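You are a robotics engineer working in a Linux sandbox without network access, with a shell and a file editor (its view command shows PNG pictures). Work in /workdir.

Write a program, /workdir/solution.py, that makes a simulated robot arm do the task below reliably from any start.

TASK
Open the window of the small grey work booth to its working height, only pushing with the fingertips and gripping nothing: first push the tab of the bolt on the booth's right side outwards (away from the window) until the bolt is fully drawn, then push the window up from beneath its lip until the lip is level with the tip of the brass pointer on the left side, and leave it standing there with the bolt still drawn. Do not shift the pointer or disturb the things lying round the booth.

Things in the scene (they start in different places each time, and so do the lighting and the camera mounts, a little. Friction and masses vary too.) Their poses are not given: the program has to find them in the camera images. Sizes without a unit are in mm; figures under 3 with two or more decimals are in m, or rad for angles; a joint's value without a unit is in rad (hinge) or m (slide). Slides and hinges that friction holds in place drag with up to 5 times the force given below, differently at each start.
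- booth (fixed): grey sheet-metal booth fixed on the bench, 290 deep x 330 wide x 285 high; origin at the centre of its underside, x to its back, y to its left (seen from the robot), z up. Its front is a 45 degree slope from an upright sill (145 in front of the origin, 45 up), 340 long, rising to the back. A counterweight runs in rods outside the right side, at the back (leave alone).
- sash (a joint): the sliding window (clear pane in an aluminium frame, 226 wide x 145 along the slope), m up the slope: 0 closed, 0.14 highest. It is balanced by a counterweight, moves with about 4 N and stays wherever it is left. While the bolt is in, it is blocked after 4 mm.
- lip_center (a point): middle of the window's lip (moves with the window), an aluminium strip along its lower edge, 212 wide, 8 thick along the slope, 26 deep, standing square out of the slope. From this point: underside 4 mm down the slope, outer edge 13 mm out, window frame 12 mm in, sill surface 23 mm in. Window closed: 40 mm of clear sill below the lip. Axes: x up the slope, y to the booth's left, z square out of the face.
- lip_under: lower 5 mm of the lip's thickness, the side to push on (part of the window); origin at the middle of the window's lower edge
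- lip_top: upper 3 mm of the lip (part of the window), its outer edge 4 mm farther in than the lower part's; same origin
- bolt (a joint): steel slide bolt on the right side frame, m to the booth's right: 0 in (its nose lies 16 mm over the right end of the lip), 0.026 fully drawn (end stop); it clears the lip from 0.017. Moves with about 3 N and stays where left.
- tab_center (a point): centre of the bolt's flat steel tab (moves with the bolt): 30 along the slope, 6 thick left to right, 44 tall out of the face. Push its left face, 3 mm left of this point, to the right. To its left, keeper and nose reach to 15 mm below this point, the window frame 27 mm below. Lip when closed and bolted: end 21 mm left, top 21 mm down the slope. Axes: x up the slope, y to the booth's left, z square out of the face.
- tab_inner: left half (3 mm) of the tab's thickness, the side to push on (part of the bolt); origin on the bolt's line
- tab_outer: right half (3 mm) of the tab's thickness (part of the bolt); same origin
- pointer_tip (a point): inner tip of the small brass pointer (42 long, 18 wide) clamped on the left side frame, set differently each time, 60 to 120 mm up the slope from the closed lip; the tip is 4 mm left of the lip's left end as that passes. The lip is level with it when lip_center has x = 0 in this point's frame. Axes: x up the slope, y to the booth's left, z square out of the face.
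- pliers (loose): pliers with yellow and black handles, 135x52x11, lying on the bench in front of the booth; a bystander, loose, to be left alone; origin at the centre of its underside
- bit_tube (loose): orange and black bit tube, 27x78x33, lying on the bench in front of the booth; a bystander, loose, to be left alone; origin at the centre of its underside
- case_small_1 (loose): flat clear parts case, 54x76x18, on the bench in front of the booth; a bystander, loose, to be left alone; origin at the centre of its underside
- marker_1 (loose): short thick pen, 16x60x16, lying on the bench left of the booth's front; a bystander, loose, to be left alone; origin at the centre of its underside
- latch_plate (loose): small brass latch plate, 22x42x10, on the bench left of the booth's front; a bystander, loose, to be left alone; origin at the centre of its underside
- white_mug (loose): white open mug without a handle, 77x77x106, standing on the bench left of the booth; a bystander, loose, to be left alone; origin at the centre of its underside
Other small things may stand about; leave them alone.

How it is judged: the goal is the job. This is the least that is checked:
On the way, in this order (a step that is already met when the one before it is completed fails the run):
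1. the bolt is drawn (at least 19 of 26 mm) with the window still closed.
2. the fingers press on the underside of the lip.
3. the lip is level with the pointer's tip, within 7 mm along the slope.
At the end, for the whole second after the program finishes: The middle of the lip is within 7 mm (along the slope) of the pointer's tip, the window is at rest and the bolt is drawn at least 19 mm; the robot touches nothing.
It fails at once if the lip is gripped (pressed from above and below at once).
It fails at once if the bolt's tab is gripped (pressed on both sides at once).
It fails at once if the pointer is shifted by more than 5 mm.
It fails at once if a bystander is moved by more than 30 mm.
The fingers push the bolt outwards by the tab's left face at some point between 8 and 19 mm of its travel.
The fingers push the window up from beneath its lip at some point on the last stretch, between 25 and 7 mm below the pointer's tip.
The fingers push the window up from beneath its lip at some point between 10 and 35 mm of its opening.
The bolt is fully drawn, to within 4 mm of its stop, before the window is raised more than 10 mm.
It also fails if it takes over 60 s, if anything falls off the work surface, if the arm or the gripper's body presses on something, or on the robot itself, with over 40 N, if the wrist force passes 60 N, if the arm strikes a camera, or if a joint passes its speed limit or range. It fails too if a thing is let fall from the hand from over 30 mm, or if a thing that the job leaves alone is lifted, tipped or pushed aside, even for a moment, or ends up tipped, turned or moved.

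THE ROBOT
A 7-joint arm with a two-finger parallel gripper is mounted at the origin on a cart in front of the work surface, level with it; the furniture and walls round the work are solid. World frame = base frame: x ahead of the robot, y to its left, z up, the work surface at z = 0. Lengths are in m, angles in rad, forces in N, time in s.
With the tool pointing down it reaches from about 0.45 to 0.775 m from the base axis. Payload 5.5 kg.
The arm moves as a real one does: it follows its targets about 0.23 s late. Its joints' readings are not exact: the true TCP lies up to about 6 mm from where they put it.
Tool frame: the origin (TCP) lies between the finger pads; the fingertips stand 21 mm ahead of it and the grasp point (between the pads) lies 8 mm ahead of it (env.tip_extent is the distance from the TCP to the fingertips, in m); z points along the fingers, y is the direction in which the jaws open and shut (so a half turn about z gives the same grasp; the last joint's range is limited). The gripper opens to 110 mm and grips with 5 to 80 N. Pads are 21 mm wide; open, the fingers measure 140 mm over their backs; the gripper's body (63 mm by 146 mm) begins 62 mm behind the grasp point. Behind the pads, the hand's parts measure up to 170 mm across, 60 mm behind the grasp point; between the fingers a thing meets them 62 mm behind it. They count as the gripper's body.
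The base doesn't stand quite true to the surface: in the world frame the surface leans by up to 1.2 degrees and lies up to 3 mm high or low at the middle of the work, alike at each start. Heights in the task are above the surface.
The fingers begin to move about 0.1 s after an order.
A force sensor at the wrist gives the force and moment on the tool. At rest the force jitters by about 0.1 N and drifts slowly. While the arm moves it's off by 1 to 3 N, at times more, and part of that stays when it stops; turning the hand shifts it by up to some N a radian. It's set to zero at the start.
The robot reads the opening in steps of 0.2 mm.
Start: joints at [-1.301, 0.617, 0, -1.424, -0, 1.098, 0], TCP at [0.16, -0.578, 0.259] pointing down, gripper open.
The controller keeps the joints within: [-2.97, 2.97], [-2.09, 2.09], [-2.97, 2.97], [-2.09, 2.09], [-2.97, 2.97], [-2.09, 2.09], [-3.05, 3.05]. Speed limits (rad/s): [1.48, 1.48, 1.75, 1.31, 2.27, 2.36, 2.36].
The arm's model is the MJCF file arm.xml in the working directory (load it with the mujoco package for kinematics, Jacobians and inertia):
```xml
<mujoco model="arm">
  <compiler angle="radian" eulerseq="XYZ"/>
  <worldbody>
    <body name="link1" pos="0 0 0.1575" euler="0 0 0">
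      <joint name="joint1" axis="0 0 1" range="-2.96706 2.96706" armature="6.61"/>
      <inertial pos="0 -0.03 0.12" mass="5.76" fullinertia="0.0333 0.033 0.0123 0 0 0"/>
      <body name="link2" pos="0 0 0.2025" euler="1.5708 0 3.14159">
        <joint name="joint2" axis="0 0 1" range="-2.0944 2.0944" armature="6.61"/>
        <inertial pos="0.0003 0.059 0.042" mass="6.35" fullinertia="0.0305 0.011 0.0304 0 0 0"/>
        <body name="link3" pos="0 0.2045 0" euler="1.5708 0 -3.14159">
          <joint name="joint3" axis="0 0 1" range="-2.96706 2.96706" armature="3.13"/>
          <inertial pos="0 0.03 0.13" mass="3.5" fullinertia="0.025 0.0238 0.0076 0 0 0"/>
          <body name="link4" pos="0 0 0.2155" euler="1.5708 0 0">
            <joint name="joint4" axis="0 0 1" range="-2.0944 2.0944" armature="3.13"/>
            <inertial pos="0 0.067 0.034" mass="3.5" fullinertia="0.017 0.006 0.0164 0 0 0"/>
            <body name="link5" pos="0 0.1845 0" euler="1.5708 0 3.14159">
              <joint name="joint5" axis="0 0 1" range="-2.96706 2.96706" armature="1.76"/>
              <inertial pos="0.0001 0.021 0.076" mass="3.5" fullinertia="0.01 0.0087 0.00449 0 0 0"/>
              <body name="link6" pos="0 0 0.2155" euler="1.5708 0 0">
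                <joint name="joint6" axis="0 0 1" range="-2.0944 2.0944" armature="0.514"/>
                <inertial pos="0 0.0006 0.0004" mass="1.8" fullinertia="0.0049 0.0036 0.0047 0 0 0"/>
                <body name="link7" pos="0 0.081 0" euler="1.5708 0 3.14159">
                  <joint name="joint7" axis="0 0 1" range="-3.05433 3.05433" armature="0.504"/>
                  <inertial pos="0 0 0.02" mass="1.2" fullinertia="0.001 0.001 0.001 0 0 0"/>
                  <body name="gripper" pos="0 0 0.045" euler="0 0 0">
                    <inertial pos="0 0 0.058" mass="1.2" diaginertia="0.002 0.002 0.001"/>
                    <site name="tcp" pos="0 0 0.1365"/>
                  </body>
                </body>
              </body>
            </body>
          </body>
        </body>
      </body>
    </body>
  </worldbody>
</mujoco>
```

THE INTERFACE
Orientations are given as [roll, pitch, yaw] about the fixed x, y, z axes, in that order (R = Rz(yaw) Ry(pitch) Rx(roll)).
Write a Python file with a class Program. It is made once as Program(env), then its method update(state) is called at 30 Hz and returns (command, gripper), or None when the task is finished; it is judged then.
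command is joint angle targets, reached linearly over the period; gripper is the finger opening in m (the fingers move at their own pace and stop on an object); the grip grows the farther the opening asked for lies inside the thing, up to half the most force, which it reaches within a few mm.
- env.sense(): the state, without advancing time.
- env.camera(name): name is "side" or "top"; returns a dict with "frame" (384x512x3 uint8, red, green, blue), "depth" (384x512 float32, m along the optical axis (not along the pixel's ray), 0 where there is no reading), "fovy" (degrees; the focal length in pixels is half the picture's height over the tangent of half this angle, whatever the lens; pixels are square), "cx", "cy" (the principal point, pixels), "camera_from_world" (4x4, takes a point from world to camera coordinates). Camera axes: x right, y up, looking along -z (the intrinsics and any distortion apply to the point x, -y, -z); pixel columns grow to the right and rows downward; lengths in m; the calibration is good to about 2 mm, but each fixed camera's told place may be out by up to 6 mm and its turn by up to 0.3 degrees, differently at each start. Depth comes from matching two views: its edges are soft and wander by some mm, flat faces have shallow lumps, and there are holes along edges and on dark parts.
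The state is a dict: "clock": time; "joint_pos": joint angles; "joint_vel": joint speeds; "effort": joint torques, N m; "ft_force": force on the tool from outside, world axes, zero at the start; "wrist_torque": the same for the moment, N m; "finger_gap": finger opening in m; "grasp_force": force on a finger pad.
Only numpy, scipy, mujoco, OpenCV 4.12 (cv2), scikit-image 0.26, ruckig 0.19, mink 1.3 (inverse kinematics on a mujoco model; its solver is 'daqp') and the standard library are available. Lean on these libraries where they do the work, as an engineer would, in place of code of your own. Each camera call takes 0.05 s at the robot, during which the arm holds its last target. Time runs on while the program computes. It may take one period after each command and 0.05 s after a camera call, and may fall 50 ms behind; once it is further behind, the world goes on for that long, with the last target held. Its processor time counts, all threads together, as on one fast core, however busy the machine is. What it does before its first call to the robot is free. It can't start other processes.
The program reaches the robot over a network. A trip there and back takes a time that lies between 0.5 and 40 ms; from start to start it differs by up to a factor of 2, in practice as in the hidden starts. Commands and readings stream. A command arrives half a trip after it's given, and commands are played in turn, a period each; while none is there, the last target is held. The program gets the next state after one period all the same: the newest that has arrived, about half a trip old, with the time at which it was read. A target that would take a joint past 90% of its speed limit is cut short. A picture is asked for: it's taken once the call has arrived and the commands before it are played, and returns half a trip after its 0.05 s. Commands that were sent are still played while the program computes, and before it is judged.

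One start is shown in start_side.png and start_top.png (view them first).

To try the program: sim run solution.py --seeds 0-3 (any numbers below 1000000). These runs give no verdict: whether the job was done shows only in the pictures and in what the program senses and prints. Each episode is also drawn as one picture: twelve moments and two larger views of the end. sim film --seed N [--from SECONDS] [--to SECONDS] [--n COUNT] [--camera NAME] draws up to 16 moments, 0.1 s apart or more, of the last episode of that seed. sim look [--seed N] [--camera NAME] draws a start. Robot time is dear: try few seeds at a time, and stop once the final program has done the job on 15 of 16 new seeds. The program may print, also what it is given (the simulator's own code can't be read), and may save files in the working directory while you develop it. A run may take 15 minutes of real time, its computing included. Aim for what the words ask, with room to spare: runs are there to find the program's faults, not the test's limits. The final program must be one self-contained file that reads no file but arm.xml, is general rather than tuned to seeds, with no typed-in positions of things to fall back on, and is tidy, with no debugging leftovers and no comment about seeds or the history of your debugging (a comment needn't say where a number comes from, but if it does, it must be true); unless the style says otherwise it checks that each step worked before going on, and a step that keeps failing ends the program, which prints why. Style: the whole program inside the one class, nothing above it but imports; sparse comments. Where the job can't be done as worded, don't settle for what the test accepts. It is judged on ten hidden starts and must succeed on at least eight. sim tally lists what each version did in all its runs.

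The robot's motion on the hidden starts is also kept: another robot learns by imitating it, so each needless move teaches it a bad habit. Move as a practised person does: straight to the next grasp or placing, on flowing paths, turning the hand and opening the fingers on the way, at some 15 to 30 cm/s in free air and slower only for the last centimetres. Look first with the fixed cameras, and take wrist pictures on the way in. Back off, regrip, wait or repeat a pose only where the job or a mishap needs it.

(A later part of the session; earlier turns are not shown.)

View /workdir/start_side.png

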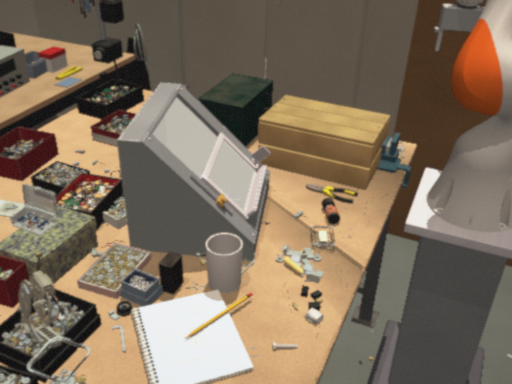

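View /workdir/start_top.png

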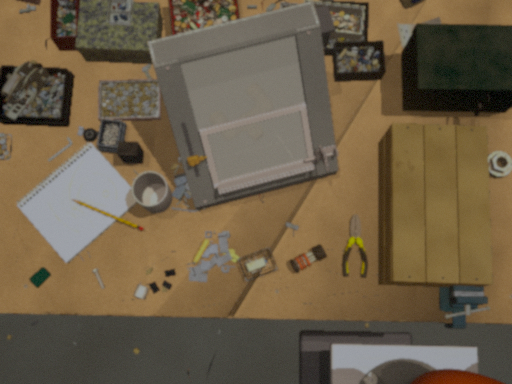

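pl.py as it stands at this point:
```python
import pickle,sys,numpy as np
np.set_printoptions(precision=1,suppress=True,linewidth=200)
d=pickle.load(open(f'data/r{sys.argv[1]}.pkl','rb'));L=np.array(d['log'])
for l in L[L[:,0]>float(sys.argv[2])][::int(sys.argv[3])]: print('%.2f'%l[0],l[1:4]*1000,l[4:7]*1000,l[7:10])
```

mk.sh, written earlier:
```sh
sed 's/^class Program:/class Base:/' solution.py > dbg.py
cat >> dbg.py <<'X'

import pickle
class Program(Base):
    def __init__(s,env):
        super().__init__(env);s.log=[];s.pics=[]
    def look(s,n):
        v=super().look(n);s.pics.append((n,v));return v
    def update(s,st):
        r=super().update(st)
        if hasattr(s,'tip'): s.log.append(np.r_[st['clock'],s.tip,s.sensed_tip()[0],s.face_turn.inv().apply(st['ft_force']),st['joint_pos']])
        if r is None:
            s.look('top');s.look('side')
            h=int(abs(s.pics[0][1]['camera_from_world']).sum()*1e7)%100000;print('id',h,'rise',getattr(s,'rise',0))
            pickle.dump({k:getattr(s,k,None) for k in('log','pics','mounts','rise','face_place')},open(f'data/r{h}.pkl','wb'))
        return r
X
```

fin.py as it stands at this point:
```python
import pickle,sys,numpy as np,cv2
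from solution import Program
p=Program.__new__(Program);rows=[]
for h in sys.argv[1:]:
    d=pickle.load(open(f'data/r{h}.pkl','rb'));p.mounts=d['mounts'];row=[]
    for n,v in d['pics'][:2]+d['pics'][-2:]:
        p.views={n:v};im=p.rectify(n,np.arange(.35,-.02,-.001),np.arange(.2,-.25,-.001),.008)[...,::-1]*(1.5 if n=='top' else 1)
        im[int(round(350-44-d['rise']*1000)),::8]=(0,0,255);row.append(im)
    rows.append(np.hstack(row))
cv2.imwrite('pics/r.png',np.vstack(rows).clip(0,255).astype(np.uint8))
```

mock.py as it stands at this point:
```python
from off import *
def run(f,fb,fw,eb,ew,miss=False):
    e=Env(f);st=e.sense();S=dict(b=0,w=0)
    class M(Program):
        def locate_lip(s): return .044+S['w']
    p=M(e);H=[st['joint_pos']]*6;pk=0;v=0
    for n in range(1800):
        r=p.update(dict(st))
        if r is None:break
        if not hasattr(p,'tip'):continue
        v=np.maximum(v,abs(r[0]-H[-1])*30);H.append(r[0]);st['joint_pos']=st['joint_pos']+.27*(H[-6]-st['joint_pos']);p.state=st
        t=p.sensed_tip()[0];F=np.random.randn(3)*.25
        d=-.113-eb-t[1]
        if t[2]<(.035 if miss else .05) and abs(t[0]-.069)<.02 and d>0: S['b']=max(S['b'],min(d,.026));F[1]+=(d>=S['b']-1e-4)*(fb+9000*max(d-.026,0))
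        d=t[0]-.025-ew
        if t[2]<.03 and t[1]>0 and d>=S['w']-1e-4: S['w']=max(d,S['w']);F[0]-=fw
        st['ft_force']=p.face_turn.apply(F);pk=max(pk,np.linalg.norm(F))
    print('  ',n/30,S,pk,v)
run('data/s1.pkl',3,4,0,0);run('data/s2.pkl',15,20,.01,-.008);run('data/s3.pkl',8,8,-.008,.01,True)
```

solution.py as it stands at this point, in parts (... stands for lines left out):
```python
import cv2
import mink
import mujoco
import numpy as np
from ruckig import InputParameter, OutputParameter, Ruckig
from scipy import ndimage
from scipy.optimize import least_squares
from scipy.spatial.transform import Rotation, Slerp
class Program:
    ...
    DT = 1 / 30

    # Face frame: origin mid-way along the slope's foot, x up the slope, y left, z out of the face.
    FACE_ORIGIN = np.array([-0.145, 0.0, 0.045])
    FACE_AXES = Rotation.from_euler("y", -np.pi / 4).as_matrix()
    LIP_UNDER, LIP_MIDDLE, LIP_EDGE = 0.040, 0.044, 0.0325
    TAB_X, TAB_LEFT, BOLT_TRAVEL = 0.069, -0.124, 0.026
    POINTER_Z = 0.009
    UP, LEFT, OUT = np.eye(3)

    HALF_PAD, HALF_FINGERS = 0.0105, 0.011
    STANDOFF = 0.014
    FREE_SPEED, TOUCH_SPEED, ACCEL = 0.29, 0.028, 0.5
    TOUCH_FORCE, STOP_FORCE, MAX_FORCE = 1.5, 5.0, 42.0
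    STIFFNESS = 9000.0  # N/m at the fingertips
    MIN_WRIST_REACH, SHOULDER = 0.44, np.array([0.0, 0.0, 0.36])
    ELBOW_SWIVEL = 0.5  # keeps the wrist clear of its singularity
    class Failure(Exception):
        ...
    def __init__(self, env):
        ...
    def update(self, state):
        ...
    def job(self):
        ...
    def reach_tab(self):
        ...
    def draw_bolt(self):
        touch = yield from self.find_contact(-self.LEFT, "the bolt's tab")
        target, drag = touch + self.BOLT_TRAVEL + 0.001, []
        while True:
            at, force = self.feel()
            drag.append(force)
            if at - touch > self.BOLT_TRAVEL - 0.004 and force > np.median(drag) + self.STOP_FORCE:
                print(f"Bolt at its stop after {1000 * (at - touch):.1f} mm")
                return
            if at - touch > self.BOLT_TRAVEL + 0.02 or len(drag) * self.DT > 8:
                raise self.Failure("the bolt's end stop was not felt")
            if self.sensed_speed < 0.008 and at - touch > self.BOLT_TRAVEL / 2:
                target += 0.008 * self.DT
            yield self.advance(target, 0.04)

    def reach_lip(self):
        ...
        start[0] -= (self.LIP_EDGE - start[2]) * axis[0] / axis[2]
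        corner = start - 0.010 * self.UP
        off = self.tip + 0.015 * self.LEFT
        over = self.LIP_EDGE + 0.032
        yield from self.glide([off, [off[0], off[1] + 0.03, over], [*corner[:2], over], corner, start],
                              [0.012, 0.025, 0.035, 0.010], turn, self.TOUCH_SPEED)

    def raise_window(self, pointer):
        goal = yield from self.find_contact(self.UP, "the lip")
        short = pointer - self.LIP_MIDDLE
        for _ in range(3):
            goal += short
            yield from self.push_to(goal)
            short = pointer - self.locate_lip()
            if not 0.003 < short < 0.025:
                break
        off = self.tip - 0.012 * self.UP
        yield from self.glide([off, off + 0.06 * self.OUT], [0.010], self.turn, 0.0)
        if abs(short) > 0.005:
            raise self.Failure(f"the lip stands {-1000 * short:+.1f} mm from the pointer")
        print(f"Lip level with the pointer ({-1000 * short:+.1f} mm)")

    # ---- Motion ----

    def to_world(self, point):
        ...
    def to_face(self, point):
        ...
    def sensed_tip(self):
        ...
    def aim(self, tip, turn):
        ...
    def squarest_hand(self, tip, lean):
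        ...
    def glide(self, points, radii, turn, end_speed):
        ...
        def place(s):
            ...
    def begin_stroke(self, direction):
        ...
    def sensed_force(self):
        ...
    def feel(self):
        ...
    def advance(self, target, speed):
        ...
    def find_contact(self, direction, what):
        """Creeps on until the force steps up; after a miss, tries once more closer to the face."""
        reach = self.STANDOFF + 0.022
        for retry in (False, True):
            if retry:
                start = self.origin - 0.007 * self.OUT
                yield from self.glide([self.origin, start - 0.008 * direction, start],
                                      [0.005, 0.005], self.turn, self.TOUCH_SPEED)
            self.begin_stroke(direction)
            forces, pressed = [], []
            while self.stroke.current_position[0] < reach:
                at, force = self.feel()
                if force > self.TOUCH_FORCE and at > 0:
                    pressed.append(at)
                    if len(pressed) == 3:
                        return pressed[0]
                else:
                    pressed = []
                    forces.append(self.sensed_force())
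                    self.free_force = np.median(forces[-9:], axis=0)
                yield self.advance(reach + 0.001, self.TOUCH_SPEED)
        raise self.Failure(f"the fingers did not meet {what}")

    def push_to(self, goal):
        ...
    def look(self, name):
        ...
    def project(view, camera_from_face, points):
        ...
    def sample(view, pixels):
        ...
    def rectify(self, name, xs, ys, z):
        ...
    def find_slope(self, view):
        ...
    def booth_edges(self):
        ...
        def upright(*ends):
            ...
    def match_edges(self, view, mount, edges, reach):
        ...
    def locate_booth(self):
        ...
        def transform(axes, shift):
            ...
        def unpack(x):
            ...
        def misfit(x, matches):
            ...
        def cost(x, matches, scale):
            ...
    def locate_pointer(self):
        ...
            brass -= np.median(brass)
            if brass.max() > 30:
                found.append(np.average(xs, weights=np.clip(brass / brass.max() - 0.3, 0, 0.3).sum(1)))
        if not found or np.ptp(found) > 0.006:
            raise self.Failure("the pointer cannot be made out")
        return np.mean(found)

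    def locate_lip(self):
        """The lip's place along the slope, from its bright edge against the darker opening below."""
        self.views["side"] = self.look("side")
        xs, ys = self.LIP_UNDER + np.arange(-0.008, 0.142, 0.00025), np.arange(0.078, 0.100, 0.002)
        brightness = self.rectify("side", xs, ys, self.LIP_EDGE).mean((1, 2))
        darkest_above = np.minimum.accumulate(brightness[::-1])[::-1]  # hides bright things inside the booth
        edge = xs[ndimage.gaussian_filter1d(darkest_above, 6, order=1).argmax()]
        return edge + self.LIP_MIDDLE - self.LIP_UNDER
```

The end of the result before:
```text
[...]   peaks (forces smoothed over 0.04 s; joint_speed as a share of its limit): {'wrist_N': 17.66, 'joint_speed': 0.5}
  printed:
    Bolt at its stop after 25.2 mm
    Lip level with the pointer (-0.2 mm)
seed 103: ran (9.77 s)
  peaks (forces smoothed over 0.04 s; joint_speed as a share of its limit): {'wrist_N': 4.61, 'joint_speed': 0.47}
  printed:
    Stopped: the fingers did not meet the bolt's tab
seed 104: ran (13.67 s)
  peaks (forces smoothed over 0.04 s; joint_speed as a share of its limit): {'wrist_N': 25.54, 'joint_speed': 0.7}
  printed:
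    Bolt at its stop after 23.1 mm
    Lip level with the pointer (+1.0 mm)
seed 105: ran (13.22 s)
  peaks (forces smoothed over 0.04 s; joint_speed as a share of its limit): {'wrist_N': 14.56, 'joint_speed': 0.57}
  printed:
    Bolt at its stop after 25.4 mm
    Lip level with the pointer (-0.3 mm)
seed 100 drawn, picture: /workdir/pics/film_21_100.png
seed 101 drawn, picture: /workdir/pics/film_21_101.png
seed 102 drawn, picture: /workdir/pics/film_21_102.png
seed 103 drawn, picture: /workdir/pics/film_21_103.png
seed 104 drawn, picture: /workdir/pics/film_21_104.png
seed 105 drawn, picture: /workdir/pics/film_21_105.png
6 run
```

```bash
cd /workdir; sh mk.sh; sim run dbg.py --seeds 103-104 | tee o.txt; ids=$(awk '$1=="id"{print $2}' o.txt); python fin.py $ids; for i in $ids; do echo == $i; python pl.py $i 4.7 1 | head -85; done
```

View /workdir/pics/r.png

```text
seed 103: ran (9.92 s)
  peaks (forces smoothed over 0.04 s; joint_speed as a share of its limit): {'wrist_N': 4.61, 'joint_speed': 0.47}
  printed:
    Stopped: the fingers did not meet the bolt's tab
    id 466 rise 0.11661846393864898
seed 104: ran (13.82 s)
  peaks (forces smoothed over 0.04 s; joint_speed as a share of its limit): {'wrist_N': 25.54, 'joint_speed': 0.7}
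  printed:
    touch 19.5 at 6.3s
    Bolt at its stop after 23.1 mm
    touch 22.4 at 9.8s
    travel 83.5 [-3.6  0.1  2.4] z 15.4
    Lip level with the pointer (+1.0 mm)
    id 93249 rise 0.0837678633562839
seed 103 drawn, picture: /workdir/pics/film_23_103.png
seed 104 drawn, picture: /workdir/pics/film_23_104.png
2 run
== 466
4.72 [ 82.2 -89.   51.2] [ 118.8 -100.9   84.7] [-0.4  0.7  0.3]
4.75 [ 79.2 -89.   48.2] [114.3 -98.7  80.6] [0.2 0.9 0.4]
4.78 [ 76.7 -89.   45.7] [109.8 -97.   76.4] [0.5 1.6 0.5]
4.82 [ 74.5 -89.1  43.5] [105.3 -95.5  72.2] [-0.3  1.  -0.1]
4.85 [ 72.8 -89.7  41.8] [101.  -94.3  68.1] [-0.4  1.1 -0.4]
4.88 [ 71.4 -90.7  40.4] [ 96.9 -93.4  64.2] [-1.1  0.5 -0.8]
4.92 [ 70.4 -92.1  39.4] [ 93.  -92.7  60.5] [-1.4  0.2  0.5]
4.95 [ 69.6 -93.9  38.6] [ 89.4 -92.1  57.1] [-1.8  0.7 -0.3]
4.98 [ 69.2 -96.   38.2] [ 86.1 -91.6  54. ] [-0.5  0.5 -0.1]
5.02 [ 69.  -97.8  38. ] [ 83.2 -91.3  51.2] [-1.   1.1  0.1]
5.05 [ 69. -99.  38.] [ 80.5 -91.3  48.7] [-0.8  0.7 -0.3]
5.08 [ 69.  -99.9  38. ] [ 78.2 -91.6  46.6] [-0.8  0.5  0.2]
5.12 [  69.  -100.9   38. ] [ 76.2 -92.2  44.8] [-1.3  0.8 -0.3]
5.15 [  69.  -101.8   38. ] [ 74.7 -93.   43.3] [-0.8  0.6 -0.2]
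5.18 [  69.  -102.7   38. ] [ 73.4 -94.   42.1] [-0.5  0.6 -0.3]
5.22 [  69.  -103.7   38. ] [ 72.3 -95.1  41.1] [-0.2  0.7 -0.6]
5.25 [  69.  -104.6   38. ] [ 71.5 -96.2  40.3] [-0.3  0.5 -0.5]
5.28 [  69.  -105.5   38. ] [ 70.9 -97.2  39.8] [-0.3  0.4  0. ]
5.32 [  69.  -106.5   38. ] [ 70.4 -98.2  39.3] [-0.2  0.7  0.2]
5.35 [  69.  -107.4   38. ] [ 70.  -99.3  39. ] [-0.2  0.8  0.3]
5.38 [  69.  -108.3   38. ] [  69.8 -100.3   38.7] [-0.2  0.8  0.3]
5.42 [  69.  -109.3   38. ] [  69.6 -101.3   38.5] [-0.1  0.9 -0. ]
5.45 [  69.  -110.2   38. ] [  69.5 -102.3   38.4] [-0.2  0.7 -0.1]
5.48 [  69.  -111.1   38. ] [  69.3 -103.2   38.3] [-0.1  0.4  0.2]
5.52 [  69.  -112.1   38. ] [  69.2 -104.2   38.2] [0.  0.5 0.1]
5.55 [  69. -113.   38.] [  69.2 -105.1   38.2] [ 0.   0.5 -0. ]
5.58 [  69.  -113.9   38. ] [  69.1 -106.1   38.1] [-0.2  0.4  0.2]
5.62 [  69.  -114.9   38. ] [  69.1 -107.    38.1] [-0.2  0.5  0.2]
5.65 [  69.  -115.8   38. ] [  69.1 -107.9   38.1] [-0.3  0.6  0.2]
5.68 [  69.  -116.7   38. ] [  69.1 -108.8   38. ] [-0.2  0.7  0.3]
5.72 [  69.  -117.7   38. ] [  69.  -109.8   38. ] [0.  1.1 0.4]
5.75 [  69.  -118.6   38. ] [  69.1 -110.7   38. ] [-0.1  1.   0.3]
5.78 [  69.  -119.5   38. ] [  69.  -111.7   38. ] [-0.3  1.   0.2]
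5.82 [  69.  -120.5   38. ] [  69.  -112.6   38. ] [-0.3  0.6  0.3]
5.85 [  69.  -121.4   38. ] [  69.  -113.6   38. ] [-0.3  1.   0.3]
5.88 [  69.  -122.3   38. ] [  69.  -114.5   38. ] [-0.1  0.9  0. ]
5.92 [  69.  -123.3   38. ] [  69.  -115.4   38. ] [-0.1  0.8  0.3]
5.95 [  69.  -124.2   38. ] [  69.  -116.4   38. ] [0.  0.8 0.3]
5.98 [  69.  -125.1   38. ] [  69.  -117.3   38. ] [-0.2  0.6  0.1]
6.02 [  69.  -126.1   38. ] [  69.  -118.2   38. ] [-0.1  0.6  0.1]
6.05 [  69. -127.   38.] [  69.  -119.2   38. ] [-0.   0.6  0.4]
6.08 [  69.  -127.9   38. ] [  69.1 -120.1   38. ] [0.  0.6 0.3]
6.12 [  69.  -128.9   38. ] [  69. -121.   38.] [-0.   0.6  0.2]
6.15 [  69.  -129.8   38. ] [  69. -122.   38.] [-0.1  0.7  0.3]
6.18 [  69.  -130.7   38. ] [  69.  -122.9   38. ] [-0.3  0.6  0.1]
6.22 [  69.  -131.7   38. ] [  69.  -123.8   38. ] [0.1 0.6 0.5]
6.25 [  69.  -132.6   38. ] [  69.  -124.7   38. ] [-0.   0.7  0.3]
6.28 [  69.  -133.5   38. ] [  69.  -125.7   38. ] [-0.2  0.7  0.2]
6.32 [  69.  -134.4   38. ] [  69.  -126.6   38. ] [0.1 3.1 1.1]
6.35 [  69.  -135.1   38. ] [  69.  -127.4   38. ] [-0.4  4.9  1.3]
6.38 [  69.  -134.6   38. ] [  69.  -128.2   38. ] [-0.3  4.7  1.3]
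6.42 [  69. -134.   38.] [  69.  -129.1   38. ] [-0.3  4.8  2.1]
6.45 [  69.  -132.6   38. ] [  69.1 -130.    38. ] [0.  4.7 2.3]
6.48 [  69.  -130.6   38. ] [  69.  -130.9   38. ] [0.2 4.5 2.6]
6.52 [  69.  -128.1   38. ] [  69.  -131.7   38. ] [0.2 4.3 2.9]
6.55 [  69. -125.   38.] [  69.  -132.2   38. ] [0.  4.  3.3]
6.58 [  69.  -121.3   38. ] [  69.  -132.4   38. ] [0.1 3.7 3.4]
6.62 [  69.  -117.1   38. ] [  69.  -132.3   38. ] [-0.1  2.9  2.7]
6.65 [  69.  -112.5   38. ] [  69. -132.   38.] [-0.1 -0.6  0.2]
6.68 [  69.  -108.4   38. ] [  69.  -131.2   38. ] [-0.2 -0.9  0.2]
6.72 [  69.  -104.8   38. ] [  69.  -129.9   38. ] [ 0.  -1.2  0.2]
6.75 [  69.  -101.9   37.8] [  69.  -127.9   38. ] [-0.2 -1.2  0.6]
6.78 [ 69.  -99.3  37.2] [  69.  -125.5   38. ] [-0.1 -0.9  0.8]
6.82 [ 69.  -96.9  36. ] [  69.  -122.7   37.9] [-0.4 -0.5  0.5]
6.85 [ 69.  -95.1  34.6] [  69.  -119.6   37.9] [-0.2  0.1  0.7]
6.88 [ 69.  -93.8  33.3] [  69.  -116.4   37.9] [0.  0.7 0.5]
6.92 [ 69.  -93.2  32.4] [  69.1 -113.2   37.8] [-0.2  0.5 -0. ]
6.95 [ 69.  -93.4  31.5] [  69.1 -110.1   37.6] [-0.2  0.9 -0. ]
6.98 [ 69.  -94.5  31.1] [  69.1 -107.1   37.2] [-0.3  1.   0.4]
7.02 [ 69. -96.  31.] [  69.1 -104.4   36.6] [0.3 0.8 0.5]
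7.05 [ 69.  -97.8  31. ] [  69.1 -102.1   35.9] [-0.   1.6  0.3]
7.08 [ 69. -99.  31.] [  69.1 -100.1   35.1] [-0.2  2.1  0.3]
7.12 [ 69.  -99.9  31. ] [ 69.1 -98.7  34.4] [0.1 1.8 0.5]
7.15 [  69.  -100.9   31. ] [ 69.1 -97.7  33.7] [0.1 1.7 0.4]
7.18 [  69.  -101.8   31. ] [ 69.  -97.3  33.1] [-0.   1.4  0.2]
7.22 [  69.  -102.7   31. ] [ 69.  -97.2  32.6] [-0.2  1.1 -0.1]
7.25 [  69.  -103.7   31. ] [ 69.  -97.6  32.3] [-0.   0.9 -0.1]
7.28 [  69.  -104.6   31. ] [ 69. -98.  32.] [0.1 0.7 0. ]
7.32 [  69.  -105.5   31. ] [ 69.  -98.6  31.7] [0.2 0.5 0.1]
7.35 [  69.  -106.5   31. ] [ 69.  -99.3  31.6] [ 0.   0.4 -0.1]
7.38 [  69.  -107.4   31. ] [  69.  -100.    31.4] [ 0.   0.6 -0.3]
7.42 [  69.  -108.3   31. ] [  69.  -100.9   31.3] [ 0.   0.6 -0. ]
7.45 [  69.  -109.3   31. ] [  69.  -101.7   31.2] [-0.   0.9  0. ]
7.48 [  69.  -110.2   31. ] [  69.  -102.6   31.2] [-0.3  0.7  0.2]
7.52 [  69.  -111.1   31. ] [  69.  -103.4   31.1] [0.1 0.9 0.2]
== 93249
4.73 [103.3 -90.4  71.7] [ 144.7 -118.1   98.5] [-0.   2.3  1.1]
4.77 [ 98.2 -89.6  66.9] [ 140.8 -113.9   96.7] [0.4 1.6 2. ]
4.80 [ 93.6 -89.2  62.5] [ 136.7 -110.    94.5] [1.2 0.9 1.9]
4.83 [ 89.4 -89.1  58.4] [ 132.4 -106.6   91.8] [0.2 1.3 2.1]
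4.87 [ 85.6 -89.   54.6] [ 127.8 -103.5   88.8] [-0.3  1.2  1.5]
4.90 [ 82.3 -89.   51.3] [ 123.1 -100.9   85.3] [-0.3  1.4  1.4]
4.93 [ 79.3 -89.   48.3] [118.3 -98.6  81.6] [0.  1.8 0.7]
4.97 [ 76.7 -89.   45.7] [113.4 -96.7  77.7] [-0.2  1.2  0.3]
5.00 [ 74.6 -89.1  43.5] [108.7 -95.2  73.7] [-0.6  0.9  0.2]
5.03 [ 72.8 -89.7  41.8] [104.1 -94.   69.7] [-0.2  0.5 -0.4]
5.07 [ 71.4 -90.7  40.4] [ 99.7 -93.   65.8] [-0.1 -0.1 -0.6]
5.10 [ 70.4 -92.1  39.4] [ 95.5 -92.2  62.1] [-0.4  0.6 -0.1]
5.13 [ 69.6 -93.9  38.6] [ 91.7 -91.6  58.6] [-0.5  0.5 -0.2]
5.17 [ 69.2 -96.   38.2] [ 88.1 -91.2  55.4] [-1.2  1.  -0.1]
5.20 [ 69.  -97.8  38. ] [ 84.9 -90.8  52.5] [-1.2  1.6 -0.7]
5.23 [ 69. -99.  38.] [ 82.  -90.8  49.9] [-0.8  1.3 -0.2]
5.27 [ 69.  -99.9  38. ] [ 79.5 -91.   47.6] [-1.5  1.3 -0.5]
5.30 [  69.  -100.9   38. ] [ 77.3 -91.6  45.6] [-1.6  0.7 -0.3]
5.33 [  69.  -101.8   38. ] [ 75.6 -92.3  44. ] [-1.1  0.1  0. ]
5.37 [  69.  -102.7   38. ] [ 74.1 -93.3  42.6] [-1.   0.2 -0.5]
5.40 [  69.  -103.7   38. ] [ 72.8 -94.4  41.5] [-0.6  0.3 -0.7]
5.43 [  69.  -104.6   38. ] [ 71.9 -95.5  40.6] [-0.5  0.3 -0.5]
5.47 [  69.  -105.5   38. ] [ 71.3 -96.6  40. ] [-0.3  0.7 -0.4]
5.50 [  69.  -106.5   38. ] [ 70.7 -97.7  39.5] [-0.2  0.5 -0.2]
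5.53 [  69.  -107.4   38. ] [ 70.3 -98.7  39.1] [-0.6  0.5 -0.3]
5.57 [  69.  -108.3   38. ] [ 69.9 -99.7  38.8] [-0.4  0.3 -0.2]
5.60 [  69.  -109.3   38. ] [  69.7 -100.8   38.6] [-0.1  0.5 -0.4]
5.63 [  69.  -110.2   38. ] [  69.5 -101.7   38.5] [-0.   0.4 -0.1]
5.67 [  69.  -111.1   38. ] [  69.4 -102.7   38.3] [-0.2  0.3  0.1]
5.70 [  69.  -112.1   38. ] [  69.3 -103.7   38.2] [-0.1  0.3  0.3]
5.73 [  69. -113.   38.] [  69.2 -104.6   38.2] [-0.2  0.6  0.2]
5.77 [  69.  -113.9   38. ] [  69.2 -105.6   38.1] [-0.2  0.6  0.1]
5.80 [  69.  -114.9   38. ] [  69.1 -106.5   38.1] [-0.1  0.7 -0.1]
5.83 [  69.  -115.8   38. ] [  69.1 -107.5   38.1] [0.3 0.7 0. ]
5.87 [  69.  -116.7   38. ] [  69.1 -108.4   38.1] [0.  0.8 0.2]
5.90 [  69.  -117.7   38. ] [  69.1 -109.3   38. ] [0.4 0.8 0. ]
5.93 [  69.  -118.6   38. ] [  69.  -110.3   38. ] [-0.   0.9  0.1]
5.97 [  69.  -119.5   38. ] [  69.1 -111.2   38. ] [-0.3  0.9 -0.1]
6.00 [  69.  -120.5   38. ] [  69.  -112.1   38. ] [-0.   0.8 -0.1]
6.03 [  69.  -121.4   38. ] [  69.  -113.1   38. ] [ 0.2  0.6 -0.1]
6.07 [  69.  -122.3   38. ] [  69. -114.   38.] [-0.1  0.6 -0.1]
6.10 [  69.  -123.3   38. ] [  69.  -114.9   38. ] [-0.1  0.4 -0.1]
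6.13 [  69.  -124.2   38. ] [  69.  -115.9   38. ] [-0.1  0.3 -0.1]
6.17 [  69.  -125.1   38. ] [  69.  -116.8   38. ] [-0.3  0.6  0.2]
6.20 [  69.  -126.1   38. ] [  69.  -117.8   38. ] [-0.2  1.6  0.6]
6.23 [  69. -127.   38.] [  69.  -118.5   38. ] [-0.8  5.   0.9]
6.27 [  69.  -127.9   38. ] [  69.  -119.3   38. ] [-0.8  4.9  0.4]
6.30 [  69.  -128.9   38. ] [  69.1 -120.2   38. ] [-0.6  4.4  0.6]
6.33 [  69.  -129.9   38. ] [  69.  -121.1   38. ] [-0.5  4.5  0.8]
6.37 [  69.  -131.1   38. ] [  69. -122.   38.] [-0.4  4.6  1.2]
6.40 [  69.  -132.4   38. ] [  69.1 -123.    38. ] [-0.1  4.5  1.4]
6.43 [  69.  -133.8   38. ] [  69.  -123.9   38. ] [-0.4  4.4  2. ]
6.47 [  69.  -135.1   38. ] [  69.  -124.9   38. ] [-0.3  4.6  2.3]
6.50 [  69.  -136.4   38. ] [  69.1 -125.8   38. ] [-0.4  4.9  2.6]
6.53 [  69.  -137.8   38. ] [  69.  -126.8   38. ] [-0.4  4.8  2.9]
6.57 [  69.  -139.1   38. ] [  69.1 -127.8   38. ] [-0.1  4.7  2.9]
6.60 [  69.  -140.4   38. ] [  69. -129.   38.] [0.2 4.6 3.4]
6.63 [  69.  -141.7   38. ] [  69.  -130.1   38. ] [-0.   4.5  3.7]
6.67 [  69. -143.   38.] [  69.  -131.3   38. ] [-0.3  4.9  3.8]
6.70 [  69. -144.   38.] [  69.  -132.5   38. ] [0.  5.  3.9]
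6.73 [  69.  -144.7   38. ] [  69.  -133.8   38. ] [0.2 5.1 4.4]
6.77 [  69.  -145.2   38.1] [  69.  -135.1   38.1] [0.2 5.3 4.3]
6.80 [  69.  -145.4   38.1] [  69.1 -136.3   38.1] [0.2 4.6 4.3]
6.83 [  69.  -145.5   38.1] [  69.  -137.6   38.1] [0.3 4.4 4.8]
6.87 [  69.  -145.5   38.1] [  69.  -138.8   38.1] [0.1 4.7 4.6]
6.90 [  69.  -145.5   38.1] [  69.1 -140.    38.1] [0.2 4.6 4.5]
6.93 [  69.  -145.5   38.1] [  69.  -141.    38.1] [0.4 4.8 5.2]
6.97 [  69.  -145.    38.1] [  69.1 -141.6   38.1] [-1.1 14.8  6.6]
7.00 [  69.  -144.4   38.1] [  69.1 -141.9   38.1] [-2.6 18.6  5.2]
7.03 [  69.  -142.9   38.1] [  69.1 -142.1   38.1] [-3.3 21.7  4.5]
7.07 [  69.  -141.    38.1] [  69.2 -142.2   38.1] [-3.8 24.   3.8]
7.10 [  69.  -138.4   38.3] [  69.2 -142.3   38.2] [-4.3 25.6  3.2]
7.13 [  69.  -135.4   38.9] [  69.2 -142.4   38.2] [-4.5 26.2  2.5]
7.17 [  69.  -131.8   39.9] [  69.2 -142.3   38.2] [-4.4 25.4  2. ]
7.20 [  69.  -128.1   41.5] [  69.1 -142.1   38.2] [-4.2 22.5  1.6]
7.23 [  69.  -124.5   43.7] [  69.1 -141.8   38.2] [-3.5 17.3  0.2]
7.27 [  69.  -121.    46.5] [  69.1 -141.2   38.2] [-2.9  9.5 -4.5]
7.30 [  69.  -117.2   49.8] [  69.  -140.6   38.3] [-0.7  1.  -1.3]
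7.33 [  68.7 -112.8   53.2] [  69.  -139.4   38.6] [-0.4 -0.8 -0.6]
7.37 [  68.  -108.1   56.2] [  69.  -137.5   39.1] [-0.6 -0.6 -1.1]
7.40 [  67.1 -103.4   58.7] [  69.  -135.1   39.9] [-0.2 -0.4 -1.1]
7.43 [ 65.8 -98.6  60.8] [  69.  -132.4   41.1] [ 0.3 -0.3 -0.8]
7.47 [ 64.2 -93.7  62.4] [  69.  -129.4   42.7] [ 0.5 -0.2 -0.8]
7.50 [ 62.3 -88.7  63.6] [  68.9 -126.1   44.6] [ 0.6 -0.9 -0.4]
7.53 [ 60.  -83.5  64.3] [  68.7 -122.5   46.8] [ 0.6 -0.4 -0.2]
```

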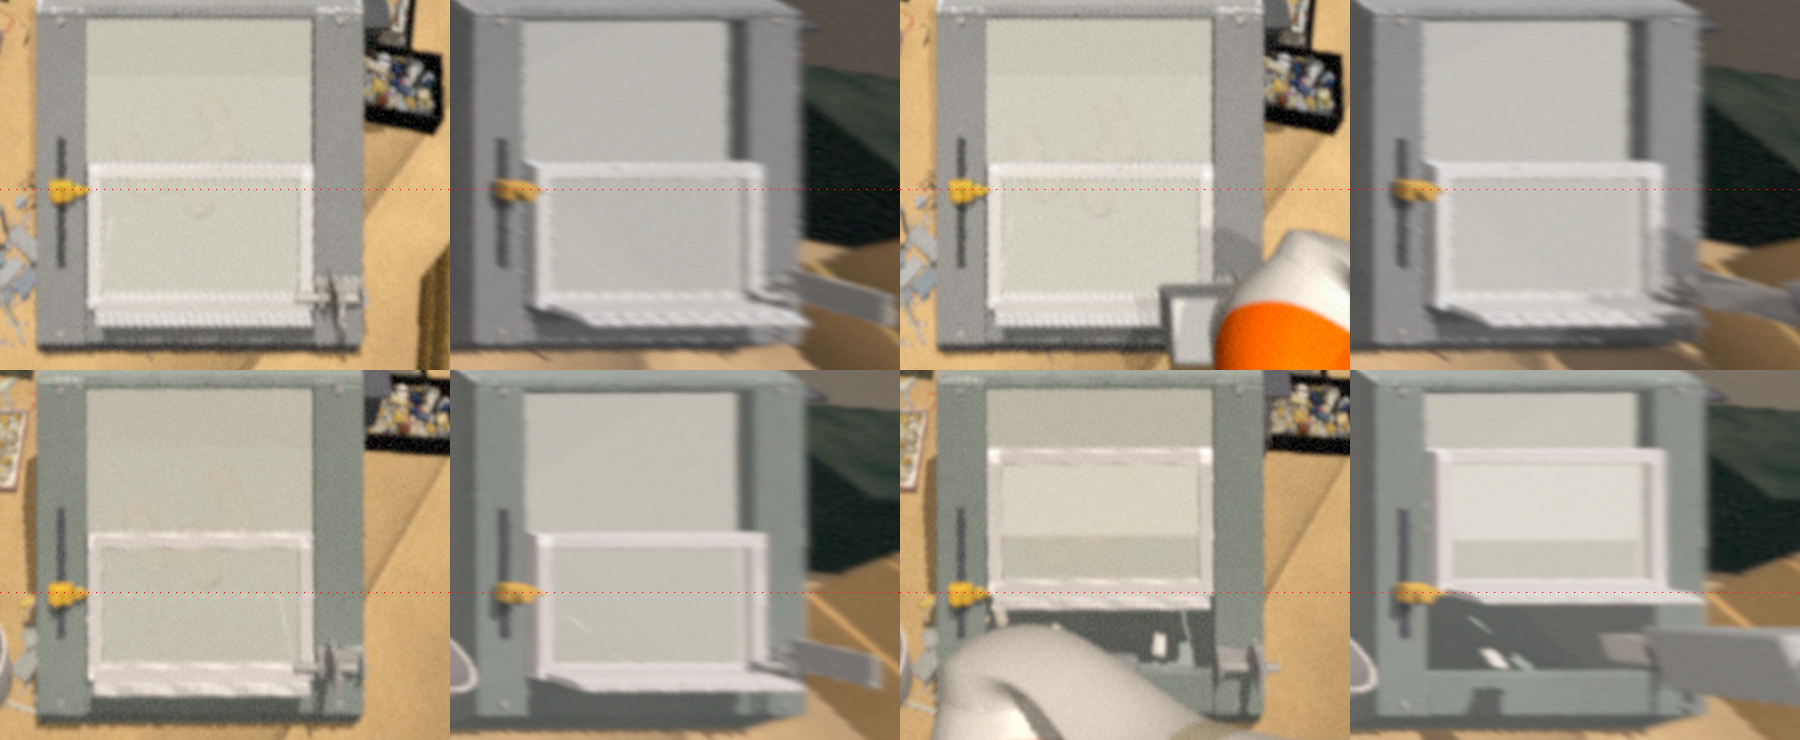

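```bash
cd /workdir; python - <<'E'
s=open('solution.py').read()
def rep(a,b):
    global s
    assert s.count(a)==1,a
    s=s.replace(a,b)
rep("0.0105, 0.011","0.0105, 0.008")
rep("while self.stroke.current_position[0] < reach:","while self.sensed_at < reach:")
rep("self.advance(reach + 0.001,","self.advance(reach + 0.005,")
rep("self.BOLT_TRAVEL - 0.004","self.BOLT_TRAVEL - 0.006")
rep("        short = pointer - self.LIP_MIDDLE\n","        short = pointer - np.clip(self.locate_lip(), self.LIP_MIDDLE, self.LIP_MIDDLE + 0.003)\n")
rep('        self.views["side"] = self.look("side")\n','')
rep("            short = pointer - self.locate_lip()\n",'            self.views["side"] = self.look("side")\n            short = pointer - self.locate_lip()\n')
open('solution.py','w').write(s)
E
python mock.py && sim run solution.py --seeds 103 && sim run solution.py --seeds 200-204
```

```text
Bolt at its stop after 26.1 mm
Lip level with the pointer (-1.7 mm)
   11.6 {'b': 0.026, 'w': np.float64(0.1093991765371812)} 14.922838027565026 [0.81 0.45 0.19 0.55 1.14 0.49 1.76]
Bolt at its stop after 26.1 mm
Lip level with the pointer (+0.1 mm)
   11.233333333333333 {'b': 0.026, 'w': np.float64(0.0662607080885537)} 29.142740938246494 [0.75 0.48 0.19 0.54 1.24 0.49 1.12]
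Bolt at its stop after 26.5 mm
Lip level with the pointer (-1.3 mm)
   14.266666666666667 {'b': 0.026, 'w': np.float64(0.11001373563568016)} 17.712946085942324 [0.8  0.45 0.18 0.63 1.15 0.7  1.71]
seed 103: ran (13.75 s)
  peaks (forces smoothed over 0.04 s; joint_speed as a share of its limit): {'wrist_N': 23.33, 'joint_speed': 0.48}
  printed:
    Bolt at its stop after 23.7 mm
    Lip level with the pointer (+1.1 mm)
seed 103 drawn, picture: /workdir/pics/film_24_103.png
1 run
seed 200: ran (13.63 s)
  peaks (forces smoothed over 0.04 s; joint_speed as a share of its limit): {'wrist_N': 19.71, 'joint_speed': 0.71}
  printed:
    Bolt at its stop after 24.6 mm
    Lip level with the pointer (-0.2 mm)
seed 201: ran (13.02 s, 0.05 s of it while the program computed)
  peaks (forces smoothed over 0.04 s; joint_speed as a share of its limit): {'wrist_N': 30.14, 'joint_speed': 0.58}
  printed:
    Bolt at its stop after 22.5 mm
    Stopped: the lip stands +8.6 mm from the pointer
seed 202: ran (13.6 s)
  peaks (forces smoothed over 0.04 s; joint_speed as a share of its limit): {'wrist_N': 17.47, 'joint_speed': 0.79}
  printed:
    Bolt at its stop after 24.6 mm
    Lip level with the pointer (-0.3 mm)
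seed 203: ran (13.95 s, 0.05 s of it while the program computed)
  peaks (forces smoothed over 0.04 s; joint_speed as a share of its limit): {'wrist_N': 20.06, 'joint_speed': 0.5}
  printed:
    Bolt at its stop after 25.9 mm
    Stopped: the lip stands +26.5 mm from the pointer
seed 204: ran (12.87 s)
  peaks (forces smoothed over 0.04 s; joint_speed as a share of its limit): {'wrist_N': 25.19, 'joint_speed': 0.53}
  printed:
    Bolt at its stop after 24.1 mm
    Stopped: the lip stands +25.7 mm from the pointer
seed 200 drawn, picture: /workdir/pics/film_29_200.png
seed 201 drawn, picture: /workdir/pics/film_29_201.png
seed 202 drawn, picture: /workdir/pics/film_29_202.png
seed 203 drawn, picture: /workdir/pics/film_29_203.png
seed 204 drawn, picture: /workdir/pics/film_29_204.png
5 run
```

```bash
cd /workdir; sh mk.sh; (sim run dbg.py --seeds 201; sim run dbg.py --seeds 203-204) | tee o.txt; ids=$(awk '$1=="id"{print $2}' o.txt); sed -i "s/d\['pics'\]\[:2\]+/d['pics'][1:3]+/" fin.py; python fin.py $ids 50001
```

View /workdir/pics/r.png

```text
seed 201: ran (13.13 s)
  peaks (forces smoothed over 0.04 s; joint_speed as a share of its limit): {'wrist_N': 30.37, 'joint_speed': 0.58}
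  printed:
    touch 18.9 at 5.9s
    Bolt at its stop after 22.4 mm
    touch 15.2 at 9.2s
    travel 80.5 [-3.4  2.   2.3] z 15.4
    Stopped: the lip stands +8.9 mm from the pointer
    id 27475 rise 0.08088626341705014
seed 201 drawn, picture: /workdir/pics/film_30_201.png
1 run
seed 203: ran (14.02 s)
  peaks (forces smoothed over 0.04 s; joint_speed as a share of its limit): {'wrist_N': 18.8, 'joint_speed': 0.5}
  printed:
    touch 17.1 at 6.1s
    Bolt at its stop after 25.8 mm
    touch 19.8 at 10.1s
    travel 82.9 [-3.4  1.3  1.8] z 15.3
    Stopped: the lip stands +26.5 mm from the pointer
    id 24171 rise 0.08320733704068482
seed 204: ran (13.02 s)
  peaks (forces smoothed over 0.04 s; joint_speed as a share of its limit): {'wrist_N': 25.19, 'joint_speed': 0.53}
  printed:
    touch 13.1 at 5.7s
    Bolt at its stop after 24.1 mm
    touch 16.8 at 9.1s
    travel 74.7 [-3.6  1.2  2.2] z 15.3
    Stopped: the lip stands +25.7 mm from the pointer
    id 31439 rise 0.07502144175806304
seed 203 drawn, picture: /workdir/pics/film_32_203.png
seed 204 drawn, picture: /workdir/pics/film_32_204.png
2 run
```

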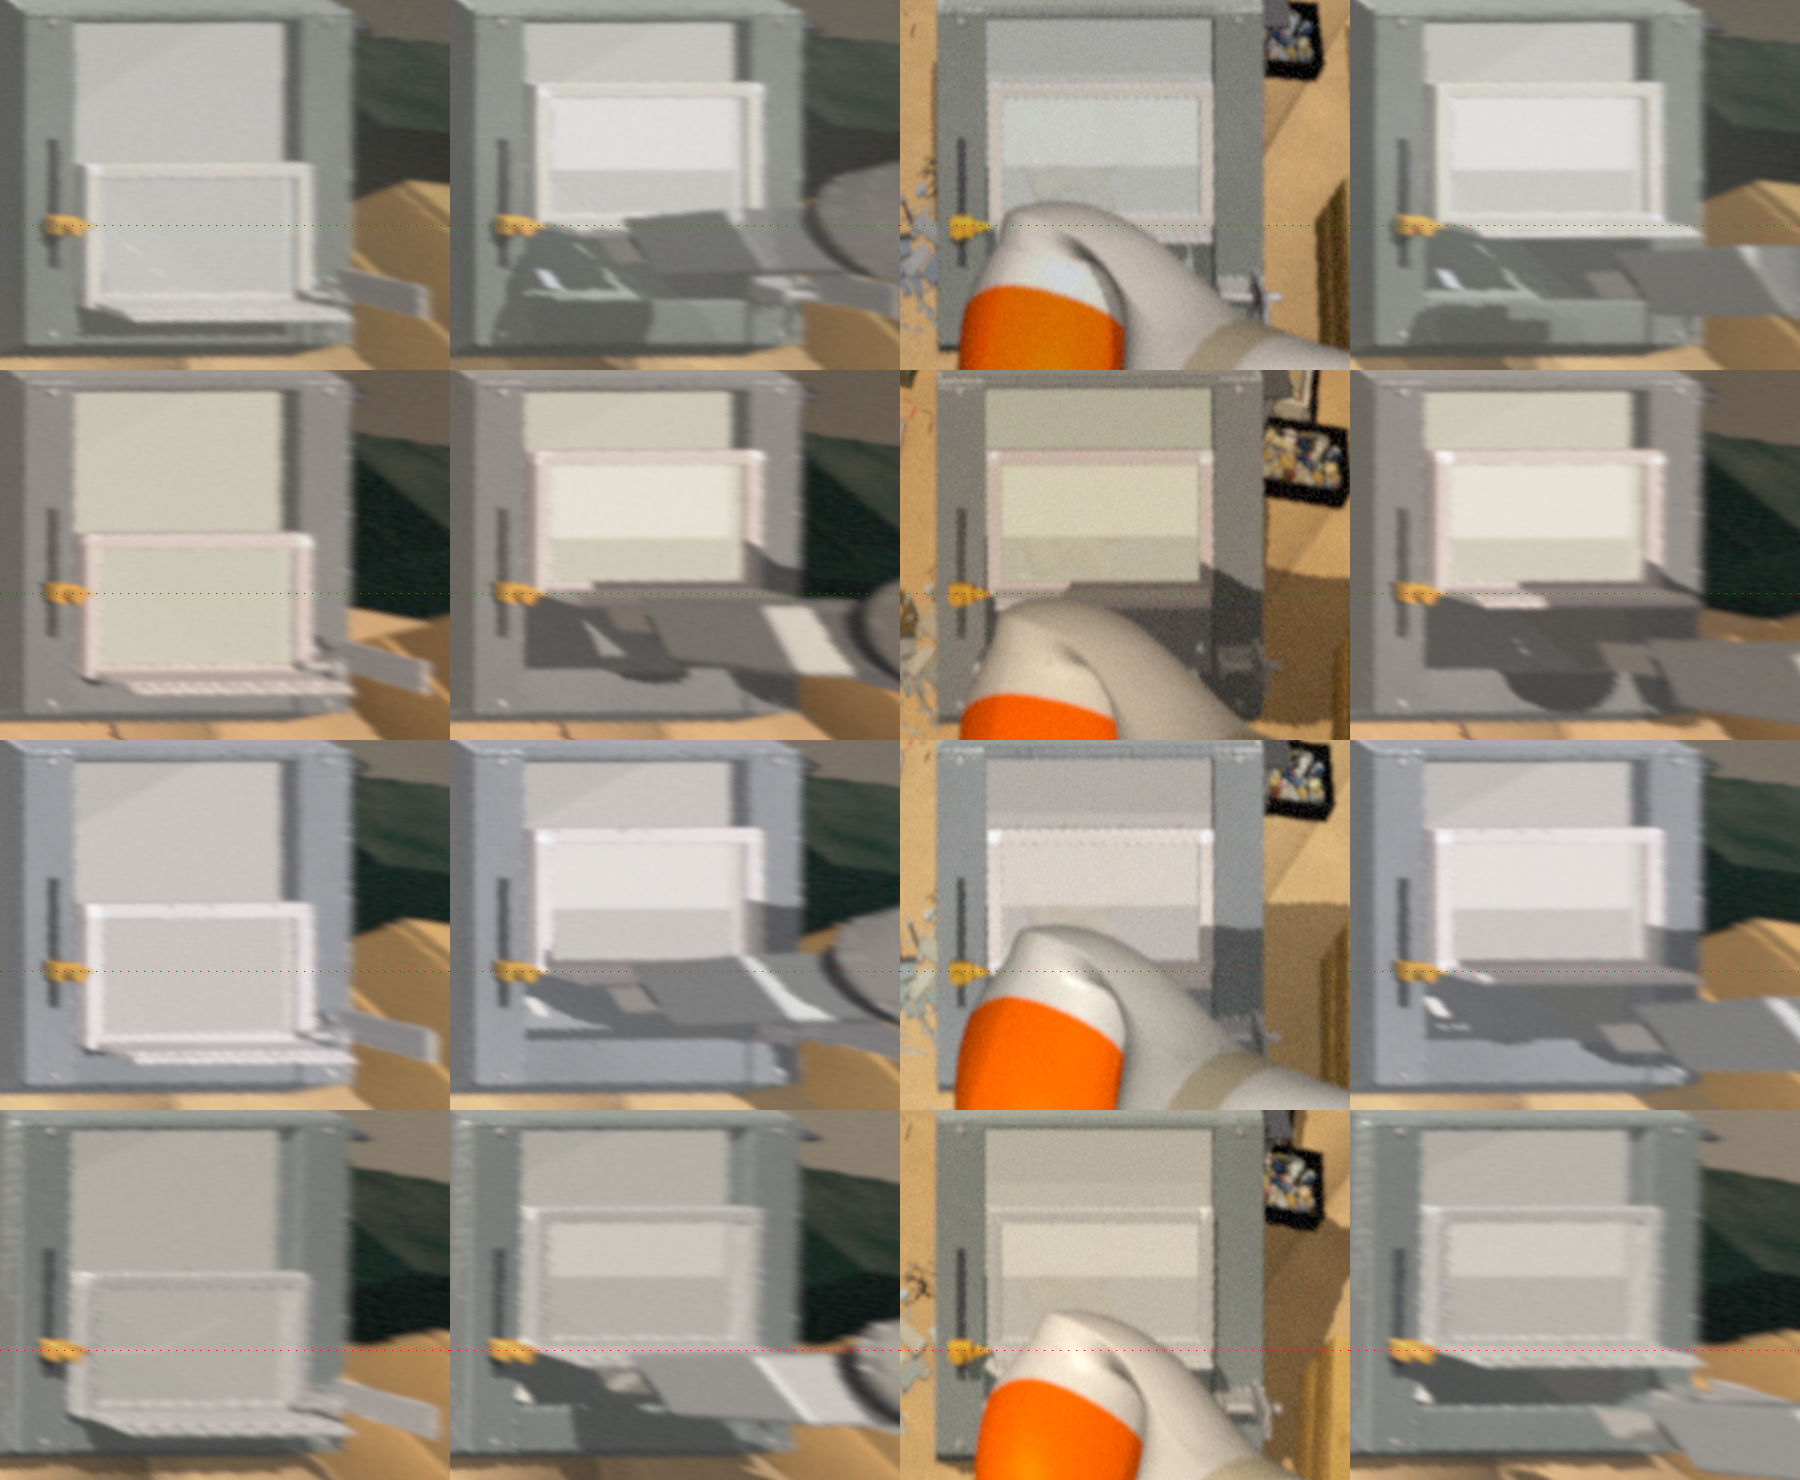

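```bash
cd /workdir; python - <<'E'
s=open('solution.py').read()
def between(a,b,new):
    global s
    i=s.index(a);j=s.index(b,i) if b else len(s);s=s[:i]+new+s[j:]
between("    def raise_window","        off = self.tip - 0.012",'''    def raise_window(self, pointer):
        goal = yield from self.find_contact(self.UP, "the lip")
        short = pointer - np.clip(self.locate_lip().mean(), self.LIP_MIDDLE, self.LIP_MIDDLE + 0.003)
        for _ in range(3):
            goal += short
            yield from self.push_to(goal)
            self.views["side"] = self.look("side")
            readings = pointer - self.locate_lip()
            # The hand's shadow can spoil either reading: one may confirm the stroke, it takes both to extend it.
            short = min(readings, key=abs)
            if np.ptp(readings) > 0.004 or not 0.003 < short < 0.025:
                break
''')
s=s.replace('f"the lip stands {','f"the lip appears {')
s=s.replace("    POINTER_Z = 0.009\n","    SASH_TOP, SASH_Z, POINTER_Z = 0.187, 0.008, 0.009\n")
between("    def locate_lip",None,'''    def locate_lip(self):
        """Two readings of the lip's place along the slope: from its own edge and from the window's top."""
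        openings = np.arange(-0.008, 0.135, 0.00025)
        lip = self.rectify("side", self.LIP_UNDER + openings, np.arange(0.078, 0.100, 0.002), self.LIP_EDGE)
        top = self.rectify("side", self.SASH_TOP + openings, np.arange(-0.108, -0.092, 0.002), self.SASH_Z)
        # The running minimum hides bright things inside the booth.
        brightening = [np.minimum.accumulate(lip.mean((1, 2))[::-1])[::-1], -top.mean((1, 2))]
        return self.LIP_MIDDLE + openings[ndimage.gaussian_filter1d(brightening, 6, order=1).argmax(1)]
''')
open('solution.py','w').write(s)
import pickle,glob
from solution import Program
for f in glob.glob('data/r*.pkl'):
    d=pickle.load(open(f,'rb'));p=Program.__new__(Program);p.mounts=d['mounts'];o=[]
    for n,v in d['pics']:
        if n=='side': p.views={n:v};o.append(((p.locate_lip()-.044)*1000).round(1))
    print(f,*o,round(d['rise']*1000,1))
E
sed -i "s/return .044+S\['w'\]/return np.full(2,.044+S['w']*(S['w']>.01))\n        def look(s,n): return Program.look(s,n)/" mock.py; python mock.py
```

```text
data/r31439.pkl [-1.2  0.8] [100.8  75.8] [101.   75.8] 75.0
data/r31353.pkl [-0.5  0.5] [110.5 110.5] [110.8 110.8] 111.0
data/r24171.pkl [-1.2  0.3] [109.8  83.5] [83.3 83.5] 83.2
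data/r82801.pkl [-0.5  1. ] [62.8 64. ] 63.4
data/r466.pkl [0.  1.5] [0.  1.5] 116.6
data/r56000.pkl [1.5 1.5] [112.5 111.3] [112.5 111.8] 110.9
data/r27475.pkl [0.5 1. ] [89.8 81.3] [81.5 81.8] 80.9
data/r41807.pkl [0.  1.5] [67.5 68.3] [67.  68.3] 66.8
data/r93249.pkl [0.  1.5] [84.8 85.3] [84.8 85.3] 83.8
data/r50001.pkl [1.5 1.3] [68.3 66.8] [67.5 67.3] 66.1
Bolt at its stop after 26.1 mm
Lip level with the pointer (+0.8 mm)
   11.633333333333333 {'b': 0.026, 'w': np.float64(0.11190418471449151)} 14.759004207279522 [0.81 0.45 0.19 0.55 1.14 0.49 1.76]
Bolt at its stop after 26.1 mm
Lip level with the pointer (+2.6 mm)
   11.233333333333333 {'b': 0.026, 'w': np.float64(0.06875566927264275)} 29.443182850468126 [0.75 0.48 0.19 0.54 1.24 0.49 1.12]
Bolt at its stop after 26.5 mm
Lip level with the pointer (+1.3 mm)
   14.3 {'b': 0.026, 'w': np.float64(0.1125723631819976)} 18.011995490317517 [0.8  0.45 0.18 0.63 1.15 0.7  1.71]
```

```bash
cd /workdir; sed -i 's/= 0.187, 0.008/= 0.188, 0.008/; s/short = pointer - np.clip(self.locate_lip().*/short = pointer - self.LIP_MIDDLE/' solution.py; python mock.py >/dev/null && sim run solution.py --seeds 300-307 | tee f1.txt
```

```text
seed 300: ran (13.1 s)
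  peaks (forces smoothed over 0.04 s; joint_speed as a share of its limit): {'wrist_N': 18.78, 'joint_speed': 0.71}
  printed:
    Bolt at its stop after 24.9 mm
    Lip level with the pointer (-0.7 mm)
seed 301: ran (12.89 s)
  peaks (forces smoothed over 0.04 s; joint_speed as a share of its limit): {'wrist_N': 20.73, 'joint_speed': 0.51}
  printed:
    Bolt at its stop after 24.5 mm
    Lip level with the pointer (+0.7 mm)
seed 302: ran (13.21 s)
  peaks (forces smoothed over 0.04 s; joint_speed as a share of its limit): {'wrist_N': 24.78, 'joint_speed': 0.58}
  printed:
    Bolt at its stop after 23.2 mm
    Lip level with the pointer (+0.2 mm)
seed 303: ran (13.5 s)
  peaks (forces smoothed over 0.04 s; joint_speed as a share of its limit): {'wrist_N': 22.53, 'joint_speed': 0.62}
  printed:
    Bolt at its stop after 26.3 mm
    Lip level with the pointer (-0.1 mm)
seed 304: ran (12.7 s)
  peaks (forces smoothed over 0.04 s; joint_speed as a share of its limit): {'wrist_N': 30.55, 'joint_speed': 0.5}
  printed:
    Bolt at its stop after 23.5 mm
    Lip level with the pointer (+0.2 mm)
seed 305: ran (13.38 s)
  peaks (forces smoothed over 0.04 s; joint_speed as a share of its limit): {'wrist_N': 25.02, 'joint_speed': 0.6}
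  printed:
    Bolt at its stop after 22.9 mm
    Lip level with the pointer (-0.7 mm)
seed 306: ran (13.9 s)
  peaks (forces smoothed over 0.04 s; joint_speed as a share of its limit): {'wrist_N': 17.29, 'joint_speed': 0.65}
  printed:
    Bolt at its stop after 25.4 mm
    Lip level with the pointer (-0.3 mm)
seed 307: ran (13.73 s)
  peaks (forces smoothed over 0.04 s; joint_speed as a share of its limit): {'wrist_N': 19.78, 'joint_speed': 0.59}
  printed:
    Bolt at its stop after 24.2 mm
    Lip level with the pointer (-0.6 mm)
seed 300 drawn, picture: /workdir/pics/film_40_300.png
seed 301 drawn, picture: /workdir/pics/film_40_301.png
seed 302 drawn, picture: /workdir/pics/film_40_302.png
seed 303 drawn, picture: /workdir/pics/film_40_303.png
seed 304 drawn, picture: /workdir/pics/film_40_304.png
seed 305 drawn, picture: /workdir/pics/film_40_305.png
seed 306 drawn, picture: /workdir/pics/film_40_306.png
seed 307 drawn, picture: /workdir/pics/film_40_307.png
8 run
```

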